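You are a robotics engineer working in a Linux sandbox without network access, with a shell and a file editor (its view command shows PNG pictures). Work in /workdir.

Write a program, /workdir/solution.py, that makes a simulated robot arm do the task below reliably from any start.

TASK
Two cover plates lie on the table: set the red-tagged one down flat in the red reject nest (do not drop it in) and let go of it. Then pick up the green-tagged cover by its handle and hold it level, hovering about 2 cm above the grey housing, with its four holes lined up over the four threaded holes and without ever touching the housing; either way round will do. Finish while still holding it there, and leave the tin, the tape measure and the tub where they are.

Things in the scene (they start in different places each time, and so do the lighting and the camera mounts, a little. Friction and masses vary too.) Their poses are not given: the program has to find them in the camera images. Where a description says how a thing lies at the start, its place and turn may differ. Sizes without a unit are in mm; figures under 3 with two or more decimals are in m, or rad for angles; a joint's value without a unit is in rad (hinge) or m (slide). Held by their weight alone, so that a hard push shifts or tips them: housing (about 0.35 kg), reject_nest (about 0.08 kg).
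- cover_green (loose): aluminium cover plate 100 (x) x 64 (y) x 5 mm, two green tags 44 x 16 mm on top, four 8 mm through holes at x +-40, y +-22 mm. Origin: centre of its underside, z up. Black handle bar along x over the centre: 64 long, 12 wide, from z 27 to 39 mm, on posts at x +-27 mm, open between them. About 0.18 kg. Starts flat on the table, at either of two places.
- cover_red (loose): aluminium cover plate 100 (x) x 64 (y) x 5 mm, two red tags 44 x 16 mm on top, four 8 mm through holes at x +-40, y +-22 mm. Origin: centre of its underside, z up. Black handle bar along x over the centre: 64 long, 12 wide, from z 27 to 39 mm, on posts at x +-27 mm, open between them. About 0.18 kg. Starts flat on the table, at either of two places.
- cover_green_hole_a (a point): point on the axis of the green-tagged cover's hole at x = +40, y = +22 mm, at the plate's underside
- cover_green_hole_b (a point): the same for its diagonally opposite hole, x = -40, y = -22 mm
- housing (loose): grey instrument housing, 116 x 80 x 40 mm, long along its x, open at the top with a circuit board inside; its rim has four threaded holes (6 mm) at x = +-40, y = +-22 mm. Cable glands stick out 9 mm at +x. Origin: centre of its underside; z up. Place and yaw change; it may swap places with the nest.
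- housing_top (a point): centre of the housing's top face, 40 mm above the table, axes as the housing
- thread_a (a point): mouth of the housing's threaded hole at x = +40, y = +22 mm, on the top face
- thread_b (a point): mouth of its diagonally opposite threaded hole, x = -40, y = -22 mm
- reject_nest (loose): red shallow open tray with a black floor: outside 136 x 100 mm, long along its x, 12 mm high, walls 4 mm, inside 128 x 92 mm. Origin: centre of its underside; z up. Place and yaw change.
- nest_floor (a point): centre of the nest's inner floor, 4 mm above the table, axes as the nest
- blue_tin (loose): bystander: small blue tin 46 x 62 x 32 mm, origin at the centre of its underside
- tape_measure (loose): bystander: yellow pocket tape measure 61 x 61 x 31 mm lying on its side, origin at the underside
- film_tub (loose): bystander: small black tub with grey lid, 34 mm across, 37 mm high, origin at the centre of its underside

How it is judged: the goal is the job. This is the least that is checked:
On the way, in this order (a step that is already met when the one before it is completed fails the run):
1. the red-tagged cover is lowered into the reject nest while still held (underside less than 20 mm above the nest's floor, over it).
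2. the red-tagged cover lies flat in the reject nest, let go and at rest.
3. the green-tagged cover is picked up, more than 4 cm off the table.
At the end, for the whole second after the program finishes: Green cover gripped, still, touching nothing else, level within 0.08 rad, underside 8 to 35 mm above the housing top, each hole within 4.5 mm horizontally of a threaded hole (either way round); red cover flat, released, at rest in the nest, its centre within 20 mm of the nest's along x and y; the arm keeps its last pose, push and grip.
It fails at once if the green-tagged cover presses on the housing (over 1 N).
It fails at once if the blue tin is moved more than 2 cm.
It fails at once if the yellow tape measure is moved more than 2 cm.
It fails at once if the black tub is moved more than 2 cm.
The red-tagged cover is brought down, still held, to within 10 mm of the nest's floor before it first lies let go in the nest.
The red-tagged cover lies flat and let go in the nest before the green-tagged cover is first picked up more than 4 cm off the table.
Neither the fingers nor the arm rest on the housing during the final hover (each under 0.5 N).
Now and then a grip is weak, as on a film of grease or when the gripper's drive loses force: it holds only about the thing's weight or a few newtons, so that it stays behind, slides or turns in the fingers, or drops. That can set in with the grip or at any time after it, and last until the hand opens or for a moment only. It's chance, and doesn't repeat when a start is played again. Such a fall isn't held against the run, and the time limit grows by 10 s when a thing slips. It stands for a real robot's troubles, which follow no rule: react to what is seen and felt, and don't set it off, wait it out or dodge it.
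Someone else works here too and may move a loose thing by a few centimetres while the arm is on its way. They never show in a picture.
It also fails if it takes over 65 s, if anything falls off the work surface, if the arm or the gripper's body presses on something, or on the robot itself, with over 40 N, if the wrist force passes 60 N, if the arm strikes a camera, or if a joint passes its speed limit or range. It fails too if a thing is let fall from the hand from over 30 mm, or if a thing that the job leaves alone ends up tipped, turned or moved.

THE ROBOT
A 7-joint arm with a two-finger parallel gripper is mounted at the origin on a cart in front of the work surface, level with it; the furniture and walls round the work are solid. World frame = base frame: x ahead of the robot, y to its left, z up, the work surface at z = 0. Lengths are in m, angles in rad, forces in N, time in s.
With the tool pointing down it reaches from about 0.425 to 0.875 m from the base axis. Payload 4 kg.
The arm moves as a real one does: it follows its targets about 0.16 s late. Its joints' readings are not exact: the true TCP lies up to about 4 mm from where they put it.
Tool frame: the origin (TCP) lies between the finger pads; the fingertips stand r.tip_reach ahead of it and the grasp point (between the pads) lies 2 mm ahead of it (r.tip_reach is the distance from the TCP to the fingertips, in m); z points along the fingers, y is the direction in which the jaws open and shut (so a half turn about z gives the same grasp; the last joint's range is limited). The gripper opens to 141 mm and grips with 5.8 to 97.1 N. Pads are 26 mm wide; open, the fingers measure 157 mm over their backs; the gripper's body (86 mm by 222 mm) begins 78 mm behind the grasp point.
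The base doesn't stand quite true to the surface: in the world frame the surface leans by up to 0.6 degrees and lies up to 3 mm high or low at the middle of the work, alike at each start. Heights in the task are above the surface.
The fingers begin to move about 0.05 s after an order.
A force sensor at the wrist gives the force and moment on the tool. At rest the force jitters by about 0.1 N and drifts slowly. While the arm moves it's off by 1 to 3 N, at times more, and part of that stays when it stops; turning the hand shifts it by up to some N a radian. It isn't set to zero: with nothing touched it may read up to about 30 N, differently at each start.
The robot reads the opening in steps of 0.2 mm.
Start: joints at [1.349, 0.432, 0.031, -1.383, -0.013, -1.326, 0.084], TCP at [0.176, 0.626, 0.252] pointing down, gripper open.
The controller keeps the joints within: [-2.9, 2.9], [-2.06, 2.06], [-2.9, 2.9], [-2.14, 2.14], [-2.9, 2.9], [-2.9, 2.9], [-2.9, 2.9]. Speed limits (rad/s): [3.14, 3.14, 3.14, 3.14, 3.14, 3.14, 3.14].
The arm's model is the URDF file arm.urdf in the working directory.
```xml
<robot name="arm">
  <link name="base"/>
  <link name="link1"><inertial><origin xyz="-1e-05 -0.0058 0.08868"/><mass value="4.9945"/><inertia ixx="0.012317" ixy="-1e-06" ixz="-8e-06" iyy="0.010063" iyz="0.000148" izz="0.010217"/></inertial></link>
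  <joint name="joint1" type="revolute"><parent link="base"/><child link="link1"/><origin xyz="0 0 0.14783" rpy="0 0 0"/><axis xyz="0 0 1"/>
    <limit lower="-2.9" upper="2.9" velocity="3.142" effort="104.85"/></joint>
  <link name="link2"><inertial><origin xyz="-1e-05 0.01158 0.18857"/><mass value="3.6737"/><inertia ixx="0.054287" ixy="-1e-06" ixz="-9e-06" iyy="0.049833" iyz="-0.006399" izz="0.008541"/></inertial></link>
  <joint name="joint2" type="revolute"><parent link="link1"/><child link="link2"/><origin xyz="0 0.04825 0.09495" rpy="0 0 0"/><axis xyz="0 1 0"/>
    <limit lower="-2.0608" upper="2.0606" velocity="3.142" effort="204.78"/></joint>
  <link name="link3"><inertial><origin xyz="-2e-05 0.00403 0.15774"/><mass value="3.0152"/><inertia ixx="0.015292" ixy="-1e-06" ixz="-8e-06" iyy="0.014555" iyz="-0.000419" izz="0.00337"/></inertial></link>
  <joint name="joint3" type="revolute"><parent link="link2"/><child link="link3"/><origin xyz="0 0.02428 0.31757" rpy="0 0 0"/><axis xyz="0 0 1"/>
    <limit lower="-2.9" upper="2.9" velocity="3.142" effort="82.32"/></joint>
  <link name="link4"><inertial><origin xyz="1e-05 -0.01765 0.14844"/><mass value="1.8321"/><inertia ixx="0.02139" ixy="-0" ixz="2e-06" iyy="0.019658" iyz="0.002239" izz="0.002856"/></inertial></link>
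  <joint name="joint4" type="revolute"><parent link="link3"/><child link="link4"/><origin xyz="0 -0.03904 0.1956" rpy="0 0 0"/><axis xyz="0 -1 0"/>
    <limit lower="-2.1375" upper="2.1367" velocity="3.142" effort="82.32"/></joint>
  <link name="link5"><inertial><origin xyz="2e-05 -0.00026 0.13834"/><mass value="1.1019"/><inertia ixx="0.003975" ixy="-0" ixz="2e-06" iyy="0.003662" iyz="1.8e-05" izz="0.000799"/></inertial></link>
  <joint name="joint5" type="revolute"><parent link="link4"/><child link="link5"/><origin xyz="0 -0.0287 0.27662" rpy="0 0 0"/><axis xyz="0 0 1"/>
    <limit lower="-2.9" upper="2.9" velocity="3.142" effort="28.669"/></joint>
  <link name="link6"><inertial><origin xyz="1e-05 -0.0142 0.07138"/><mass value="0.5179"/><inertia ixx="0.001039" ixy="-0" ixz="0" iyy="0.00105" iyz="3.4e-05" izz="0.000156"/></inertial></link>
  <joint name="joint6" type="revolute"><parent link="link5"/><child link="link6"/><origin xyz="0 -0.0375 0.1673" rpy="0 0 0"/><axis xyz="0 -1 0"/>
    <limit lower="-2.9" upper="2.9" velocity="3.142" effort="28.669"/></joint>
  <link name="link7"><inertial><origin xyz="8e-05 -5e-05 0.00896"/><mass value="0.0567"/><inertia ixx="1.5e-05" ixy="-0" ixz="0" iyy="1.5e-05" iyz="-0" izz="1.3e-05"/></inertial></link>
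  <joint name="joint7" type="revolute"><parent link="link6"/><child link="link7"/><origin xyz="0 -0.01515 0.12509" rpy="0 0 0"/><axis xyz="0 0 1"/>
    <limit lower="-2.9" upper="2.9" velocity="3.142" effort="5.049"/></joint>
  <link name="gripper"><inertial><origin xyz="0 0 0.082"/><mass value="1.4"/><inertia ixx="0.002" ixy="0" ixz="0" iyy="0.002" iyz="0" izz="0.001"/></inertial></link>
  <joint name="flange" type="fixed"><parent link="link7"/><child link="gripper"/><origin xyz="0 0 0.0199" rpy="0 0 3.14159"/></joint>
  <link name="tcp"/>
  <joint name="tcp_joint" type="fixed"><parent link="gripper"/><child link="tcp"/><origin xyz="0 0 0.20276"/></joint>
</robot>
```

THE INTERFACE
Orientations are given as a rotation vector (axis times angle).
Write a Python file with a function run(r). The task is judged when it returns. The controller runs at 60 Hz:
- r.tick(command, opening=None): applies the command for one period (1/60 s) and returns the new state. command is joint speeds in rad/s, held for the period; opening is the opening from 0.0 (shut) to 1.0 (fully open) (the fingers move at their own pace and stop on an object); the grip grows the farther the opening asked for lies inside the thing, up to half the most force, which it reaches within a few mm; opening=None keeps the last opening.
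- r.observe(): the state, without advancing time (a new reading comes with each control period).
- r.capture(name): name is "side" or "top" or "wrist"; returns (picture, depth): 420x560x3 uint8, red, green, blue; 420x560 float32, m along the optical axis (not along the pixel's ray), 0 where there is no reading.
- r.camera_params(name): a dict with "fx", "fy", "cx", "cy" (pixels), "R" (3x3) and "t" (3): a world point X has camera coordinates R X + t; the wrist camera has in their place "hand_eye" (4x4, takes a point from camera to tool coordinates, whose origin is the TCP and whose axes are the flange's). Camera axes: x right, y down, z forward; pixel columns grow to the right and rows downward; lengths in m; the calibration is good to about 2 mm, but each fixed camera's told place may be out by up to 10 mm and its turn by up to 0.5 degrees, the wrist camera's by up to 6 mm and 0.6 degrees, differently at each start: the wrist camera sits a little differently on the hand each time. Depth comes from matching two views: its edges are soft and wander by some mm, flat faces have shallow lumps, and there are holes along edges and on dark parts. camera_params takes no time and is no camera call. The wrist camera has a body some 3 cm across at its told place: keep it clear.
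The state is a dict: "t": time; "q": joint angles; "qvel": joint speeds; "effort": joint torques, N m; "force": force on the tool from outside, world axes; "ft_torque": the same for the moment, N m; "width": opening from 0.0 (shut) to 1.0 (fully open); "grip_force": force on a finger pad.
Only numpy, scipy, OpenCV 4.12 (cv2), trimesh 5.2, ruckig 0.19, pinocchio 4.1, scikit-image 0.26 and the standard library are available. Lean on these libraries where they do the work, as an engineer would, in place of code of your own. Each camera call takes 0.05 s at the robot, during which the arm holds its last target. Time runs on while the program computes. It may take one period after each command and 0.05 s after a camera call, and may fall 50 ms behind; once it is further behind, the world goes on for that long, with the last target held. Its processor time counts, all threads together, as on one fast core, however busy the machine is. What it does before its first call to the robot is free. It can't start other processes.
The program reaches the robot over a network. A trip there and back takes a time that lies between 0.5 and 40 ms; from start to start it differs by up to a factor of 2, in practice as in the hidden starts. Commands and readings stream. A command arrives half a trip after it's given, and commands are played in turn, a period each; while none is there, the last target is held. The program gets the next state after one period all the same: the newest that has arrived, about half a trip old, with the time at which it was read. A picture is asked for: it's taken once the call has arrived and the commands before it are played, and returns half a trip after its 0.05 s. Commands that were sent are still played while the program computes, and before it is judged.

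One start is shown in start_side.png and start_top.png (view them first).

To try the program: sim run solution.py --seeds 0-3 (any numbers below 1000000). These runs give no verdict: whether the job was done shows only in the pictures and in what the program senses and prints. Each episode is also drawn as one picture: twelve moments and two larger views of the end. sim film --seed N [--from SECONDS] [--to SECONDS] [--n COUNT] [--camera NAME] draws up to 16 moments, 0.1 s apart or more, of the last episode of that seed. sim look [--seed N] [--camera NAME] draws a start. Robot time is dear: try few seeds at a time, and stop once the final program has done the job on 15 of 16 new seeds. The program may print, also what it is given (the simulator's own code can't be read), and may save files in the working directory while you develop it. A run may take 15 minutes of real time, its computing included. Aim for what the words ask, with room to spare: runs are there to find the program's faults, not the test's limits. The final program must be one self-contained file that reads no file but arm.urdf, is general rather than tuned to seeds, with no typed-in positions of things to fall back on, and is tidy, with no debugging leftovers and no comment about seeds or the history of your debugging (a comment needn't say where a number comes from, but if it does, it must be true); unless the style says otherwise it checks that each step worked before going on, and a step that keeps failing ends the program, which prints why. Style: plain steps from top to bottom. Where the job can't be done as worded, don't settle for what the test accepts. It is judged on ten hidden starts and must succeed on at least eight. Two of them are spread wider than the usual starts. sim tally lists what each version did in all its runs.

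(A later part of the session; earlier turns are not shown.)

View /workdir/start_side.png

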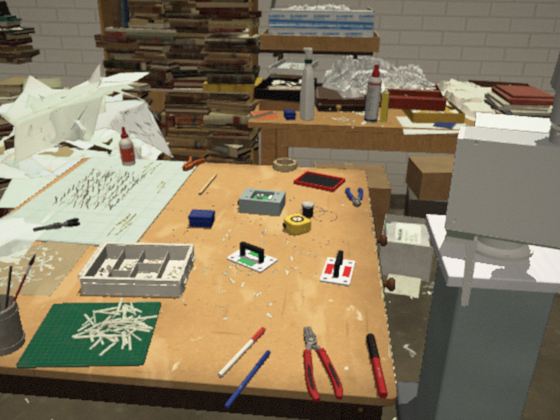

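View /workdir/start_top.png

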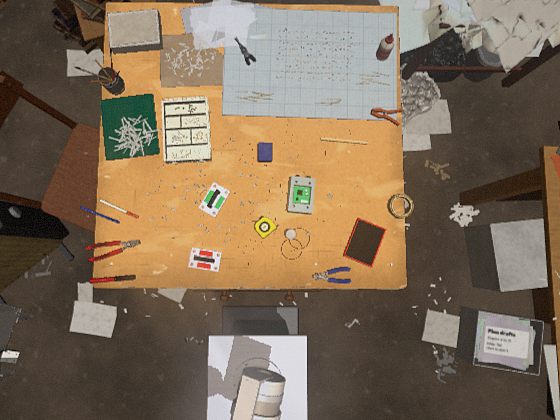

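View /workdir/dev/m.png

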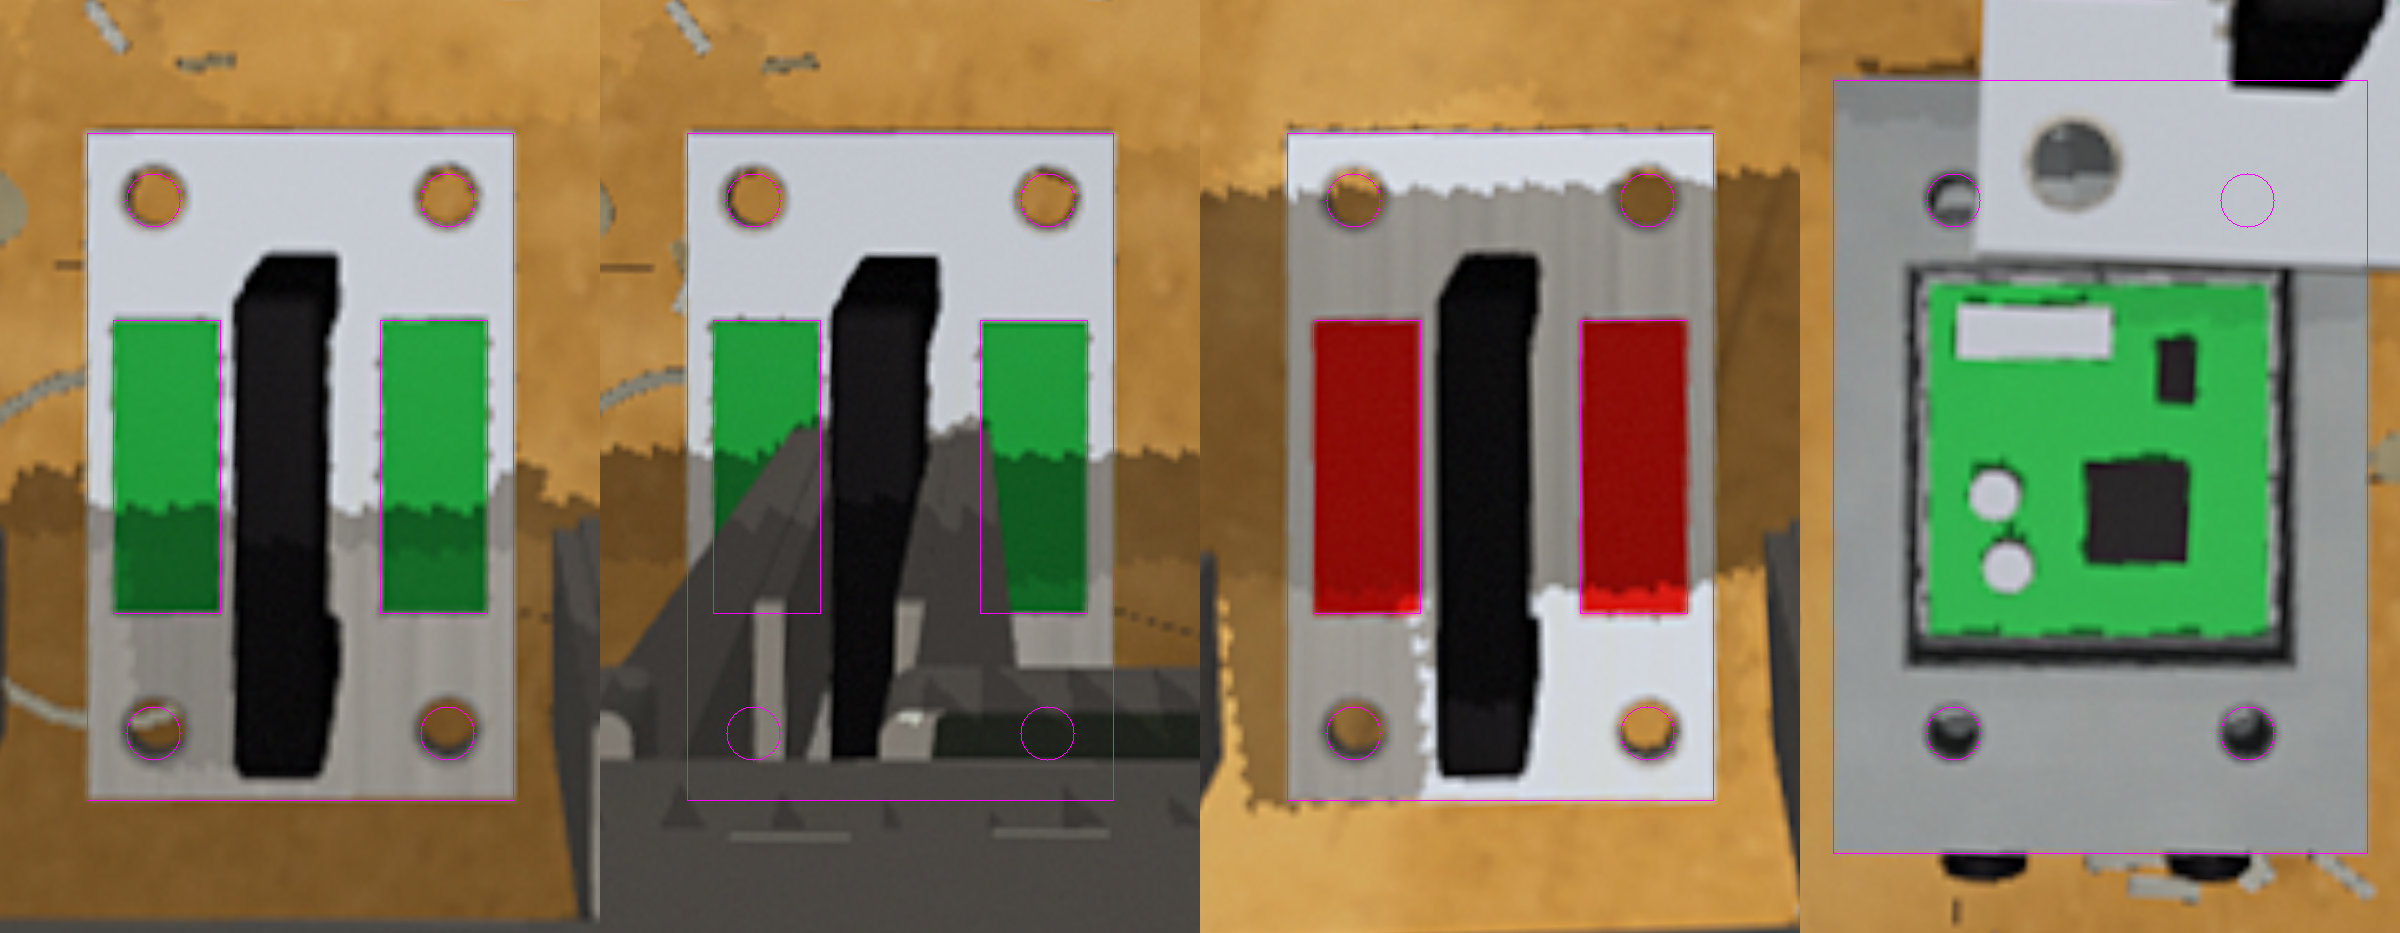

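```bash
cd /workdir; python - <<'E'
s=open('solution.py').read()
def rep(a,b):
    global s
    assert a in s,a
    s=s.replace(a,b)
rep('''            surface = self.unproject(self.project(transform(T, face)), self.depth)
            surface = surface[abs(transform(into_thing, surface)[:, 2] - face[0, 2]) < depth_slack]
''','''            # Depth is used only well away from higher things, whose soft edges would bend the face.
            spots = self.project(transform(T, face))
            surface = self.unproject(spots, self.depth)
            smooth = sample(self.depth, spots, order=0) - sample(nearest_around, spots, order=0) < 0.008
            surface = surface[smooth & (abs(transform(into_thing, surface)[:, 2] - face[0, 2]) < depth_slack)]
''')
rep('''        face = face_points(shape)

''','''        face = face_points(shape)
        nearest_around = cv2.erode(self.nearest, np.ones((9, 9), np.uint8))

''')
rep('''    def locate(self, view, name):''','''    def locate(self, view, name, freedoms=FREE):''')
rep('''        is_cover = name in (RED, GREEN)
''','')
rep("if is_cover else (z,)","if name in (RED, GREEN) else (z,)")
rep("FREE if is_cover else STANDING","freedoms")
rep("scene.locate(view, target)","scene.locate(view, target, STANDING)")
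rep("scene.locate(view, NEST)","scene.locate(view, NEST, SLIDING)")
open('solution.py','w').write(s)
E
python dev/off.py | tail -21
cat > dev/wrap.py <<'E'

import pickle as _p,time as _t
_run=run
class _R:
    def __init__(s,r): s.r=r;s.log=[];s.caps=[];s.tip_reach=r.tip_reach
    def tick(s,v,o=None):
        x=s.r.tick(v,o);s.log.append(x);return x
    def observe(s): return s.r.observe()
    def camera_params(s,n): return s.r.camera_params(n)
    def capture(s,n): return s.r.capture(n)
_caps=[]
_fit=View.fit;_init=View.__init__
def _i(self,arm,cam):
    _init(self,arm,cam);self.t=arm.state['t'];self.k=len(_caps);_caps.append((self.picture.astype('u1'),np.nan_to_num(self.depth),arm.robot.camera_params(cam),self.hand,self.t,[]))
def _f(self,name,T,fr):
    o=_fit(self,name,T,fr);_caps[self.k][5].append((name,T,fr,o));return o
View.fit=_f;View.__init__=_i
def run(r):
    w=_R(r)
    try:_run(w)
    finally:
        n='/workdir/dev/e_%d.pkl'%(_t.time()*1000%1e8);print(n);_p.dump((_caps,w.log),open(n,'wb'))
E
cat > dev/show.py <<'E'
from off import *
for f in sys.argv[1:]:
    caps,log=pickle.load(open(f,'rb'));print(f)
    for k,c in enumerate(caps):
        for n,T,fr,o in c[5]: print(k,'%.1f'%c[4],n,six(o),'hand',six(POINT_DOWN@relative(c[3],o)) if o is not None and 'cover' in n else '')
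E
cat solution.py dev/wrap.py > dev/w.py; sim run dev/w.py --seeds 0-3
```

```text
red1 0.89 [474.8   296.5     3.7     1.885   0.02    0.01 ] 0.1438352300000001 0.024817579000000034
red2 0.89 [474.4   298.2     4.3     1.886   0.013   0.004] 0.14142514399999984 0.02219990599999999
red3 0.9 [474.6   298.7     4.6     1.889   0.023   0.001] 0.15059689600000015 0.0203203369999998
red4 0.77 [477.7   300.      4.7     1.926   0.029   0.011] 0.144136182 0.021678779000000148
green1 0.91 [618.8   142.8     4.5     0.352   0.007  -0.001] 0.1441290890000002 0.023485794999999587
green2 0.9 [619.3   143.6     5.1     0.356   0.015  -0.004] 0.13271717199999955 0.018904365000000034
green3 0.91 [619.8   143.6     5.4     0.357   0.011  -0.001] 0.13390313400000053 0.019126870000000018
green4 0.75 [620.7   141.4     5.6     0.356   0.026  -0.004] 0.13139061900000026 0.021508238000000013
nest1 0.84 [ 639.    -156.4      4.3      2.968    0.       0.   ] 0.09090680700000053 0.02135696900000017
done 0.6 [ 644.6   -158.       9.6      2.969    0.       0.   ] 0.07080945299999986 0.020907358999999737
housing1 0.86 [505.     -3.7     2.8     3.016   0.      0.   ] 0.07984346900000006 0.018001555000000558
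red4 [  1.1    -1.9   -29.9     0.006   0.029   0.013] 
red5 [  1.2    -2.    -29.9     0.001   0.024   0.002] 
nest1 [  1.     -2.2   -29.9     0.004   0.026   0.011] [ 637.3   -155.5      9.6      2.969    0.       0.   ]
nest2 [  1.1    -2.2   -29.8     0.004   0.028   0.014] [ 645.4  -156.4     9.6     2.97    0.      0.  ]
nest3 [  1.1    -2.2   -29.8     0.006   0.021   0.006] [ 645.9  -156.6     9.6     2.97    0.      0.  ]
green4 [  0.8    -2.4   -29.3     0.004   0.031  -0.   ] 
green5 [  0.8    -2.4   -29.2     0.003   0.029   0.002] 
housing1 [  0.8    -2.4   -29.2     0.005   0.028  -0.005] [505.     -3.7     2.8     3.016   0.      0.   ]
housing2 [  0.8    -2.4   -29.3     0.007   0.023  -0.005] [504.8    -4.8     2.8     3.015   0.      0.   ]
housing3 [  0.7    -2.4   -29.2     0.007   0.032   0.007] [505.     -3.7     2.8     3.016   0.      0.   ]
seed 0: ran (2.83 s, 1.44 s of it while the program computed)
  peaks (forces smoothed over 0.04 s; joint_speed as a share of its limit): {'wrist_N': 0.03, 'joint_speed': 0.0}
  printed:
    At 1.5 s: the point [0.176 0.624 0.25 ] is out of reach.
    Giving up: the point [0.176 0.624 0.25 ] is out of reach.
    /workdir/dev/e_88724369.pkl
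seed 1: ran (4.33 s, 2.94 s of it while the program computed)
  peaks (forces smoothed over 0.04 s; joint_speed as a share of its limit): {'wrist_N': 0.03, 'joint_speed': 0.0}
  printed:
    At 3.0 s: the point [0.176 0.624 0.25 ] is out of reach.
    Giving up: the point [0.176 0.624 0.25 ] is out of reach.
    /workdir/dev/e_88728964.pkl
seed 2: ran (3.18 s, 1.79 s of it while the program computed)
  peaks (forces smoothed over 0.04 s; joint_speed as a share of its limit): {'wrist_N': 0.03, 'joint_speed': 0.0}
  printed:
    At 1.9 s: the point [0.176 0.624 0.25 ] is out of reach.
    Giving up: the point [0.176 0.624 0.25 ] is out of reach.
    /workdir/dev/e_88726444.pkl
seed 3: ran (2.48 s, 1.1 s of it while the program computed)
  peaks (forces smoothed over 0.04 s; joint_speed as a share of its limit): {'wrist_N': 0.03, 'joint_speed': 0.0}
  printed:
    At 1.2 s: the point [0.176 0.624 0.25 ] is out of reach.
    Giving up: the point [0.176 0.624 0.25 ] is out of reach.
    /workdir/dev/e_88725746.pkl
seed 0 drawn, picture: /workdir/pics/film_6_0.png
seed 1 drawn, picture: /workdir/pics/film_6_1.png
seed 2 drawn, picture: /workdir/pics/film_6_2.png
seed 3 drawn, picture: /workdir/pics/film_6_3.png
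4 run
```

```bash
cd /workdir; cat > dev/a.py <<'E'
from off import *
rec,log=pickle.load(open(glob.glob('dev/r_*.pkl')[0],'rb'))
for k,n,c in[('red2',RED,(.47,.3,0)),('red3',RED,(.47,.3,0)),('red4',RED,(.47,.3,0)),('green2',GREEN,(.62,.14,0)),('green3',GREEN,(.62,.14,0)),('green4',GREEN,(.62,.14,0))]:
    v=mk(rec[k]);T=levelled(v.fit(n,v.search(n,c,.18)[1],FREE));P=transform(np.linalg.inv(T),v.cloud(v.depth))*1000
    x,y,z=P.transpose(2,0,1)
    print(k,np.array([np.median(z[(abs(x-a)<3)&(abs(y-(22 if abs(a)<34 else 12))<4)&(z<9)]) for a in range(-42,43,6)]).round(1))
    m=(abs(z)<3)&(abs(x)<200)&(abs(y)<200);print(np.linalg.lstsq(np.c_[x[m],y[m],x[m]*0+1],z[m])[0])
E
python dev/a.py 2>/dev/null
```

```text
red2 [5.1 4.9 4.9 4.9 5.4 5.4 5.2 5.3 5.1 5.1 4.9 4.6 4.3 4.  4.1]
[-0.0099  0.0035 -0.526 ]
red3 [5.1 5.3 5.1 5.  5.2 5.3 5.3 5.4 5.3 5.2 5.1 4.3 4.2 4.  4. ]
[-0.0102  0.0035 -0.5331]
red4 [nan nan nan nan nan nan 5.6 5.4 5.  4.9 4.7 4.2 3.9 3.8 3.6]
[-0.0097  0.0037 -0.7279]
green2 [5.  4.8 4.5 4.5 4.9 5.2 4.9 4.9 5.  4.8 4.8 4.5 4.3 4.  4. ]
[-0.0036  0.0001 -0.6242]
green3 [5.  4.8 4.6 4.7 5.2 5.  5.2 5.  5.2 5.  5.2 4.4 4.3 4.3 4. ]
[-0.0046  0.     -0.5463]
green4 [nan nan nan nan nan nan 6.  5.2 5.  4.7 4.8 4.2 3.9 4.  3.9]
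[-0.0044 -0.     -0.7919]
```

```bash
cd /workdir; rm dev/e_*; cat > dev/ed.py <<'E'
s=open('/workdir/solution.py').read()
def rep(a,b):
    global s
    assert a in s,a
    s=s.replace(a,b);open('/workdir/solution.py','w').write(s)
E
PYTHONPATH=dev python - <<'E'
from ed import rep
rep("self.inverse(pose(*row), targets[-1])","self.inverse(pose(*row) @ POINT_DOWN, targets[-1])")
rep("    face: tuple       # (height, rectangles): the flat face whose depth is fitted","    faces: list       # (height, rectangles): flat faces whose depth is fitted")
rep("outline=(colour, 5, 5, tags)","outline=(colour, 5, 5.6, tags)")
rep("face=(5, [(0, 21, 60, 10), (0, -21, 60, 10), (42, 0, 6, 24), (-42, 0, 6, 24)]))","""faces=[(5.6, [(0, 21, 36, 10), (0, -21, 36, 10)]),
                        (5, [(42, 0, 6, 24), (-42, 0, 6, 24), *product((-29, 29), (-21, 21), [5], [10])])])""")
rep("face=(4, [(0, 0, 108, 72)]))","faces=[(4, [(0, 0, 108, 72)])])")
rep("face=(40, [(45, 0, 12, 24), (-45, 0, 12, 24)]))","faces=[(40, [(45, 0, 12, 24), (-45, 0, 12, 24)])])")
rep('''    height, rectangles = shape.face
    x, y = np.mgrid[-60:61:3, -42:43:3]
    on_face = inside(x, y, rectangles)
    return np.c_[x[on_face], y[on_face], np.full(on_face.sum(), height)] / 1000
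''','''    x, y = np.mgrid[-60:61:3, -42:43:3].reshape(2, -1)
    return np.vstack([np.c_[x, y, np.full(len(x), height)][inside(x, y, rectangles)]
                      for height, rectangles in shape.faces]) / 1000
''')
rep('''            surface = surface[smooth & (abs(transform(into_thing, surface)[:, 2] - face[0, 2]) < depth_slack)]
''','''            on_face = smooth & (abs(transform(into_thing, surface)[:, 2] - face[:, 2]) < depth_slack)
''')
rep("len(surface) < 20","on_face.sum() < 20")
rep("- face[0, 2]","- face[:, 2]")
rep("1000 * depth_misses]","1000 * depth_misses[on_face]]")
E
python dev/off.py | tail -10;cat solution.py dev/wrap.py > dev/w.py; sim run dev/w.py --seeds 0; python dev/show.py dev/e_*
```

```text
red4 [  1.1    -1.9   -30.5     0.005   0.014   0.01 ] 
red5 [  1.3    -2.    -30.4    -0.002   0.012   0.001] 
nest1 [  1.     -2.1   -30.4     0.005   0.016   0.013] [ 637.3   -155.5      9.6      2.969    0.       0.   ]
nest2 [  1.     -2.2   -30.4     0.005   0.017   0.008] [ 645.4  -156.4     9.6     2.97    0.      0.  ]
nest3 [  1.1    -2.2   -30.3     0.006   0.01    0.006] [ 645.9  -156.6     9.6     2.97    0.      0.  ]
green4 [  0.7    -2.3   -29.9     0.003   0.015   0.005] 
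green5 [  0.8    -2.4   -29.8     0.004   0.015  -0.003] 
housing1 [  0.8    -2.4   -29.7     0.005   0.019  -0.003] [505.     -3.7     2.8     3.016   0.      0.   ]
housing2 [  0.7    -2.4   -29.9     0.007   0.012  -0.002] [504.8    -4.8     2.8     3.015   0.      0.   ]
housing3 [  0.7    -2.4   -29.8     0.007   0.019   0.004] [505.     -3.7     2.8     3.016   0.      0.   ]
seed 0: ran (33.85 s, 2.06 s of it while the program computed)
  peaks (forces smoothed over 0.04 s; joint_speed as a share of its limit): {'wrist_N': 11.98, 'joint_speed': 0.34}
  printed:
    The red cover lies in the nest, 1.4 mm from its centre.
    The green cover hovers 20.1 mm over the housing, holes within 0.6 mm, tilt 0.008 rad.
    /workdir/dev/e_88802566.pkl
seed 0 drawn, picture: /workdir/pics/film_7_0.png
1 run
dev/e_88802566.pkl
1 3.9 red cover [472.1   154.8     2.6     2.718  -0.002  -0.003] hand [ -17.1     -6.2   -159.3      3.138   -0.004   -0.001]
2 5.1 red cover [472.    154.2     2.4     2.719  -0.001  -0.006] hand [  0.4    -1.3   -75.6     3.14   -0.001  -0.007]
3 6.6 red cover [472.    153.9     2.7    -0.425   0.003   0.003] hand [  0.1    -0.3   -31.8    -0.002   0.003   0.004]
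4 7.3 red cover [471.6   152.5     2.5    -0.42   -0.003   0.005] hand [ -0.1    -2.    -32.      0.003  -0.002   0.005]
5 8.5 red cover [470.9   152.     78.3    -0.421   0.004   0.002] hand [ -0.1    -2.    -31.8     0.003   0.003   0.003]
6 12.1 red cover [ 491.7   -344.5     75.7      0.209   -0.007    0.003] hand [ -0.1    -1.9   -32.1     0.002  -0.009   0.006]
6 12.1 nest [ 456.4   -229.6      4.8      0.226    0.       0.   ] hand 
7 13.4 red cover [ 457.2   -228.1     79.8      0.228   -0.       0.011] hand [ -0.1    -1.9   -31.9     0.002   0.001   0.01 ]
7 13.4 nest [ 455.7   -229.2      4.8      0.226    0.       0.   ] hand 
8 14.7 red cover [ 455.3   -230.5     23.9      0.223    0.002    0.008] hand [ -0.1    -1.9   -31.8     0.003   0.002   0.009]
8 14.7 nest [ 456.4   -230.7      4.8      0.224    0.       0.   ] hand 
9 18.2 nest [ 455.9   -229.6      4.8      0.225    0.       0.   ] hand 
9 18.2 red cover [ 454.4   -229.6      7.1      0.229    0.       0.013] hand [  -0.4     -1.1   -152.1      0.009   -0.002    0.012]
10 20.5 green cover [388.2   242.3     1.9     0.76   -0.001   0.006] hand [ -14.8      2.3   -159.2      0.027    0.002    0.005]
11 21.8 green cover [389.    242.5     2.      0.764   0.008   0.   ] hand [  0.8     0.6   -75.      0.004   0.008   0.001]
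12 23.2 green cover [389.4   242.4     2.2     0.758   0.005   0.008] hand [ -0.2    -0.5   -32.2    -0.007   0.006   0.008]
13 23.9 green cover [390.4   241.5     2.      0.774  -0.     -0.002] hand [ -0.     -2.    -32.3     0.004  -0.     -0.001]
14 25.1 green cover [389.8   241.1    77.6     0.776   0.007   0.004] hand [ -0.1    -2.    -32.1     0.007   0.007   0.003]
15 27.0 green cover [643.     65.     76.     -0.521   0.001   0.006] hand [  0.     -2.    -32.4     0.007   0.002   0.004]
15 27.0 housing [624.7   -69.1     2.2     2.655   0.      0.   ] hand 
16 29.0 green cover [625.    -72.8    76.9    -0.488   0.002  -0.   ] hand [  0.     -2.    -32.3     0.009   0.003   0.   ]
16 29.0 housing [627.9   -69.8     2.2    -0.486   0.      0.   ] hand 
17 29.9 green cover [628.    -66.3    62.4    -0.482   0.005   0.005] hand [  0.1    -2.    -32.2     0.008   0.005   0.005]
17 29.9 housing [627.5   -70.4     2.2    -0.483   0.      0.   ] hand 
18 30.8 green cover [627.4   -71.8    61.6    -0.486  -0.     -0.002] hand [  0.     -2.    -32.5     0.007  -0.     -0.002]
18 30.8 housing [627.8   -70.      2.2    -0.486   0.      0.   ] hand 
19 31.6 green cover [627.5   -68.7    61.6    -0.482   0.005   0.   ] hand [ -0.     -2.    -32.5     0.008   0.005   0.   ]
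19 31.6 housing [627.6   -70.4     2.2    -0.482   0.      0.   ] hand 
20 32.5 green cover [627.6   -70.     62.3    -0.483   0.002   0.007] hand [  0.     -2.    -32.4     0.007   0.001   0.007]
20 32.5 housing [627.9   -70.5     2.2    -0.483   0.      0.   ] hand
```

```bash
cd /workdir; cat > dev/a.py <<'E'
from off import *
caps,log=pickle.load(open(sys.argv[1],'rb'))
m=pin.buildModelFromUrdf('arm.urdf');d=m.createData()
for s in log[::4]:
    if float(sys.argv[2])<s['t']<float(sys.argv[3]):
        pin.framesForwardKinematics(m,d,s['q']);print('%.2f'%s['t'],(d.oMf[m.getFrameId('tcp')].translation*1000).round(1),s['q'][[0,2]],s['qvel'][[0,2]],s['force'].round(1),round(s['grip_force'],1),round(s['width']*141,1))
E
python dev/a.py dev/e_88802566.pkl 27.8 33; python dev/a.py dev/e_88802566.pkl 15.5 17.4
```

View /workdir/pics/film_7_0.png

```text
27.82 [635.3 -27.  106.9] [0.0111 0.0314] [-0.3902 -0.    ] [  5.    2.9 -10.7] 48.5 11.7
27.88 [632.5 -43.7 107.1] [-0.0147  0.0311] [-0.3425 -0.0465] [  4.6   1.8 -11.2] 48.5 11.7
27.95 [629.4 -58.4 107.4] [-0.0323  0.0257] [-0.2197 -0.0694] [  4.   -0.2 -10.5] 48.6 11.7
28.02 [626.5 -66.8 107.9] [-0.0445  0.0247] [-0.1264  0.0119] [  4.8   0.2 -10.7] 48.6 11.7
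28.08 [625.  -69.1 108.1] [-0.0509  0.0273] [-0.0654  0.0602] [  4.2   0.8 -10.7] 48.6 11.7
28.15 [625.8 -67.8 108.3] [-0.0525  0.0311] [0.0287 0.0033] [  5.    2.5 -11.7] 48.5 11.7
28.22 [626.7 -66.5 108.7] [-0.051   0.0316] [0.0237 0.0036] [  4.1   2.5 -10.9] 48.5 11.7
28.28 [627.3 -65.5 109. ] [-0.0494  0.0316] [0.0212 0.0002] [  4.2   2.3 -10.8] 48.6 11.7
28.35 [627.4 -64.7 109.1] [-0.0481  0.0317] [ 0.0173 -0.0015] [  4.6   2.1 -10.8] 48.5 11.7
28.42 [627.3 -64.1 109.2] [-0.0476  0.0318] [-0.0072 -0.0007] [  4.5   3.4 -10.5] 48.6 11.7
28.48 [627.2 -65.  109.2] [-0.0489  0.0316] [-0.0269  0.0014] [  4.4   2.  -10.9] 48.6 11.7
28.55 [627.  -66.  109.3] [-0.0506  0.0316] [-0.0232 -0.0011] [  4.6   2.  -11.1] 48.6 11.7
28.62 [626.9 -67.  109.3] [-0.0522  0.0317] [-0.0239 -0.    ] [  4.8   2.3 -11.1] 48.5 11.7
28.68 [626.8 -68.  109.2] [-0.0537  0.0316] [-0.0223  0.    ] [  4.9   2.5 -10.8] 48.6 11.7
28.75 [626.6 -68.9 109.2] [-0.0551  0.0316] [-0.021   0.0001] [  4.4   2.4 -10.6] 48.5 11.7
28.82 [626.3 -69.7 109.2] [-0.0565  0.0317] [-0.0202  0.0003] [  4.5   2.3 -11.1] 48.5 11.7
28.88 [626.1 -70.5 109.2] [-0.0578  0.0316] [-0.0197 -0.0008] [  4.1   2.3 -10.8] 48.6 11.7
28.95 [625.9 -71.2 109.2] [-0.0589  0.0315] [-0.0064 -0.0041] [  4.5   1.9 -10.6] 48.6 11.7
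29.07 [625.9 -70.8 109.2] [-0.0585  0.0316] [ 0.004  -0.0004] [  4.5   2.3 -10.6] 48.5 11.7
29.13 [625.9 -70.8 109.2] [-0.0584  0.0316] [-0.0009 -0.0004] [  4.4   2.2 -10.7] 48.5 11.7
29.20 [625.9 -70.8 109.2] [-0.0585  0.0316] [-0.0001 -0.    ] [  4.7   2.  -10.5] 48.5 11.7
29.27 [625.5 -70.8 109. ] [-0.0585  0.0316] [ 0.0011 -0.    ] [  4.6   2.  -10.7] 48.6 11.7
29.33 [625.4 -70.7 108.7] [-0.0579  0.0312] [ 0.0201 -0.0092] [  4.4   1.8 -10. ] 48.6 11.7
29.40 [625.6 -69.8 106.9] [-0.0561  0.0309] [ 0.0297 -0.0002] [ 3.6  1.8 -9.9] 48.5 11.7
29.47 [626.6 -68.4 103.7] [-0.0541  0.031 ] [0.0315 0.0003] [  4.6   2.5 -10.8] 48.6 11.7
29.53 [627.4 -67.  100.4] [-0.0522  0.031 ] [ 0.0267 -0.0007] [  4.1   3.3 -11.8] 48.6 11.7
29.60 [628.  -66.   97.9] [-0.0506  0.031 ] [0.0203 0.0002] [  3.9   2.6 -11.8] 48.5 11.7
29.67 [628.3 -65.3  96.3] [-0.0494  0.031 ] [0.0135 0.0001] [  4.6   2.3 -11.7] 48.6 11.7
29.73 [628.6 -64.8  95.5] [-0.0486  0.031 ] [ 0.0076 -0.0007] [  4.6   2.4 -11.1] 48.5 11.7
29.80 [628.8 -64.6  95. ] [-0.0483  0.031 ] [ 0.003  -0.0006] [  4.5   2.6 -10.8] 48.6 11.7
29.87 [628.9 -64.5  94.8] [-0.0481  0.031 ] [0.001  0.0001] [  4.5   2.4 -10.9] 48.6 11.7
29.98 [629.  -64.5  94.6] [-0.0481  0.0308] [ 0.0021 -0.0051] [  4.8   2.6 -10.8] 48.6 11.7
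30.05 [628.9 -64.7  94.6] [-0.0482  0.0306] [-0.0018 -0.0021] [  4.6   2.5 -10.8] 48.6 11.7
30.12 [628.9 -64.8  94.6] [-0.0483  0.0305] [-0.0013 -0.0001] [  4.6   2.3 -10.7] 48.5 11.7
30.18 [629.  -64.9  94.6] [-0.0484  0.0305] [-0.0009 -0.0001] [  4.6   2.3 -10.5] 48.6 11.7
30.25 [629.  -65.   94.5] [-0.0485  0.0306] [-0.0052  0.0007] [  4.6   2.5 -10.8] 48.5 11.7
30.32 [628.9 -65.2  94.3] [-0.049   0.0306] [-0.0095  0.0001] [  4.6   2.4 -10.7] 48.5 11.7
30.38 [628.8 -65.8  94.3] [-0.0498  0.0305] [-0.0144  0.    ] [  4.9   2.6 -11.1] 48.6 11.7
30.45 [628.7 -66.5  94.2] [-0.0509  0.0305] [-0.0197  0.0005] [  4.8   2.3 -10.9] 48.5 11.7
30.52 [628.6 -67.4  94.1] [-0.0523  0.0305] [-0.0219  0.0004] [  4.8   2.1 -10.6] 48.6 11.7
30.58 [628.5 -68.2  94.2] [-0.0537  0.0305] [-0.0202  0.0003] [  4.8   1.9 -10.8] 48.5 11.7
30.65 [628.4 -69.   94.1] [-0.055   0.0305] [-0.0192  0.0002] [  4.5   2.3 -10.8] 48.6 11.7
30.72 [628.3 -69.8  94.1] [-0.0562  0.0305] [-0.0175  0.0003] [  4.2   2.5 -10.7] 48.6 11.7
30.83 [628.4 -69.9  94.1] [-0.0564  0.0305] [ 0.0099 -0.0024] [  4.8   2.6 -10.4] 48.6 11.7
30.90 [628.4 -69.7  94.1] [-0.0561  0.0306] [0.0028 0.0008] [  4.6   2.2 -10.3] 48.5 11.7
30.97 [628.4 -69.7  94.1] [-0.056   0.0305] [-0.0005 -0.0007] [  4.5   2.3 -10.4] 48.5 11.7
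31.03 [628.4 -69.7  94.1] [-0.056   0.0305] [ 0.0002 -0.0002] [  4.4   2.2 -10.3] 48.6 11.7
31.10 [628.4 -69.7  94.1] [-0.056   0.0305] [ 0.0002 -0.0012] [  4.4   2.2 -10.1] 48.5 11.7
31.17 [628.4 -69.5  94.1] [-0.0559  0.0305] [ 0.0078 -0.0016] [  4.5   1.9 -10.4] 48.5 11.7
31.23 [628.5 -68.9  94.1] [-0.0549  0.0306] [0.0175 0.0017] [  5.    2.5 -10.6] 48.6 11.7
31.30 [628.5 -68.1  94.1] [-0.0539  0.0305] [0.0138 0.0006] [  4.7   2.5 -10.8] 48.5 11.7
31.37 [628.6 -67.6  94.1] [-0.0531  0.0306] [0.0095 0.0005] [  4.6   2.1 -10.6] 48.6 11.7
31.43 [628.6 -67.3  94.1] [-0.0526  0.0305] [ 0.0053 -0.    ] [  4.6   2.  -10.7] 48.5 11.7
31.50 [628.6 -67.1  94.1] [-0.0523  0.0305] [ 0.0035 -0.0001] [  4.6   2.2 -10.6] 48.5 11.7
31.57 [628.6 -67.   94.1] [-0.0521  0.0305] [ 0.0019 -0.0005] [  4.6   2.1 -10.5] 48.5 11.7
31.68 [628.4 -66.9  94.1] [-0.052   0.0305] [0.0008 0.0001] [  4.6   2.2 -10.6] 48.6 11.7
31.75 [628.4 -66.9  94.1] [-0.052   0.0305] [0.0002 0.0004] [  4.6   2.3 -10.6] 48.6 11.7
31.82 [628.3 -66.9  94.1] [-0.0519  0.0305] [-0.0005 -0.0009] [  4.8   2.2 -10.5] 48.6 11.7
31.88 [628.2 -66.9  94.1] [-0.052   0.0305] [-0.0009 -0.0001] [  4.7   2.2 -10.7] 48.6 11.7
31.95 [628.1 -66.9  94.1] [-0.052   0.0305] [-0.0005  0.0003] [  4.5   2.2 -10.7] 48.5 11.7
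32.02 [628.  -66.9  94.1] [-0.0519  0.0306] [ 0.0003 -0.0002] [  4.7   2.2 -10.5] 48.6 11.7
32.08 [627.9 -66.9  94.1] [-0.052   0.0306] [-0.0035 -0.    ] [  4.8   2.3 -10.6] 48.6 11.7
32.15 [627.8 -67.2  94.1] [-0.0525  0.0306] [-0.0068 -0.0001] [  4.5   2.2 -10.5] 48.6 11.7
32.22 [628.  -67.5  94.3] [-0.0529  0.0305] [-0.0062 -0.0004] [  4.7   2.1 -10.6] 48.6 11.7
32.28 [628.2 -67.7  94.4] [-0.0533  0.0305] [-0.0055 -0.    ] [  4.8   2.2 -10.7] 48.5 11.7
32.35 [628.4 -68.   94.5] [-0.0537  0.0305] [-0.0046 -0.0002] [  4.4   2.3 -10.8] 48.5 11.7
32.42 [628.4 -68.2  94.6] [-0.0539  0.0305] [-0.0033  0.0009] [  4.5   2.4 -10.6] 48.5 11.7
15.54 [ 454.9 -228.5   47.8] [-0.3955  0.0305] [ 0.002  -0.0001] [  4.2   3.3 -10.9] 48.5 11.7
15.61 [ 454.9 -228.5   47. ] [-0.3955  0.0304] [0.0019 0.0006] [  4.7   3.4 -10.8] 48.5 11.7
15.68 [ 454.9 -228.4   46.2] [-0.3954  0.0305] [ 0.0014 -0.0005] [  5.2   3.6 -10.9] 48.5 11.7
15.74 [ 454.9 -228.4   45.4] [-0.3953  0.0305] [ 0.0006 -0.0005] [  5.3   3.8 -10.7] 48.5 11.7
15.81 [ 454.9 -228.4   44.6] [-0.3953  0.0305] [ 0. -0.] [  4.7   3.8 -10.8] 48.5 11.7
15.88 [ 454.9 -228.4   43.8] [-0.3953  0.0305] [-0.0001  0.0001] [  4.6   3.9 -10.8] 48.5 11.7
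15.94 [ 454.9 -228.4   43. ] [-0.3953  0.0305] [-0.      0.0001] [  4.6   4.2 -11. ] 48.5 11.7
16.01 [ 455.  -228.4   42.2] [-0.3952  0.0305] [ 0.0001 -0.0001] [  4.3   4.2 -10.5] 48.5 11.7
16.07 [ 455.  -228.4   41.4] [-0.3953  0.0305] [-0.0001  0.0003] [  4.7   3.9 -10.7] 48.5 11.7
16.14 [ 454.9 -228.4   40.6] [-0.3953  0.0305] [0.0001 0.0001] [  4.6   4.  -10.8] 48.5 11.7
16.21 [ 455.  -228.5   39.8] [-0.3953  0.0305] [ 0.0002 -0.0001] [  4.5   3.6 -11. ] 48.5 11.7
16.27 [ 455.  -228.4   38.9] [-0.3952  0.0305] [ 0.     -0.0002] [ 4.7  3.8 -9.5] 48.5 11.7
16.34 [ 455.  -228.5   38.8] [-0.3949  0.0304] [ 0.0076 -0.001 ] [ 2.6  4.8 -0.1] 48.5 11.7
16.41 [ 455.  -228.5   38.8] [-0.3947  0.0304] [ 0.0001 -0.0003] [1.6 5.3 3.1] 48.5 11.7
16.48 [ 455.  -228.5   38.8] [-0.3946  0.0304] [ 0.0004 -0.0001] [1.7 5.5 2.9] 48.5 11.7
16.54 [ 455.  -228.4   38.8] [-0.3946  0.0304] [-0.0002 -0.    ] [1.7 5.3 3.1] 48.5 11.7
16.61 [ 455.  -228.4   38.8] [-0.3946  0.0304] [0.0002 0.0004] [1.8 5.4 2.9] 48.5 11.7
16.68 [ 456.  -228.7   38.2] [-0.3946  0.0305] [ 0.0024 -0.006 ] [ 4.3  4.2 -9.6] 0.0 16.5
16.74 [ 456.6 -228.9   38.3] [-0.3946  0.0305] [0.0004 0.0024] [ 4.4  4.  -9.3] 0.0 24.9
16.81 [ 456.7 -229.    38.4] [-0.3946  0.0304] [-0.0002  0.0017] [ 4.3  3.9 -8.2] 0.0 34.2
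16.88 [ 456.5 -228.9   38.3] [-0.3946  0.0305] [-0.0008 -0.001 ] [ 4.5  4.  -8.6] 0.0 43.6
16.94 [ 456.2 -228.8   38.3] [-0.3946  0.0305] [0.0008 0.0001] [ 4.4  3.7 -9.1] 0.0 53.1
17.01 [ 456.  -228.7   38.3] [-0.3946  0.0305] [0.0002 0.0002] [ 4.7  3.3 -8.7] 0.0 57.7
17.07 [ 455.7 -228.6   38.3] [-0.3946  0.0305] [-0.0005  0.0002] [ 4.7  3.7 -8.4] 0.0 59.0
17.14 [ 455.1 -228.4   38.3] [-0.3946  0.0305] [0.0007 0.0002] [ 5.   4.1 -8.4] 0.0 59.2
17.21 [ 453.  -227.6   39. ] [-0.3948  0.0305] [-0.0061 -0.0025] [  4.8   3.5 -10.8] 0.0 59.2
17.27 [ 450.4 -227.    44.1] [-0.3957  0.0305] [-0.0194 -0.0014] [  4.8   3.6 -10.6] 0.0 59.2
17.34 [ 449.5 -227.5   54.4] [-0.3974  0.0305] [-0.0307  0.0003] [  4.3   3.4 -10.9] 0.0 59.2
```

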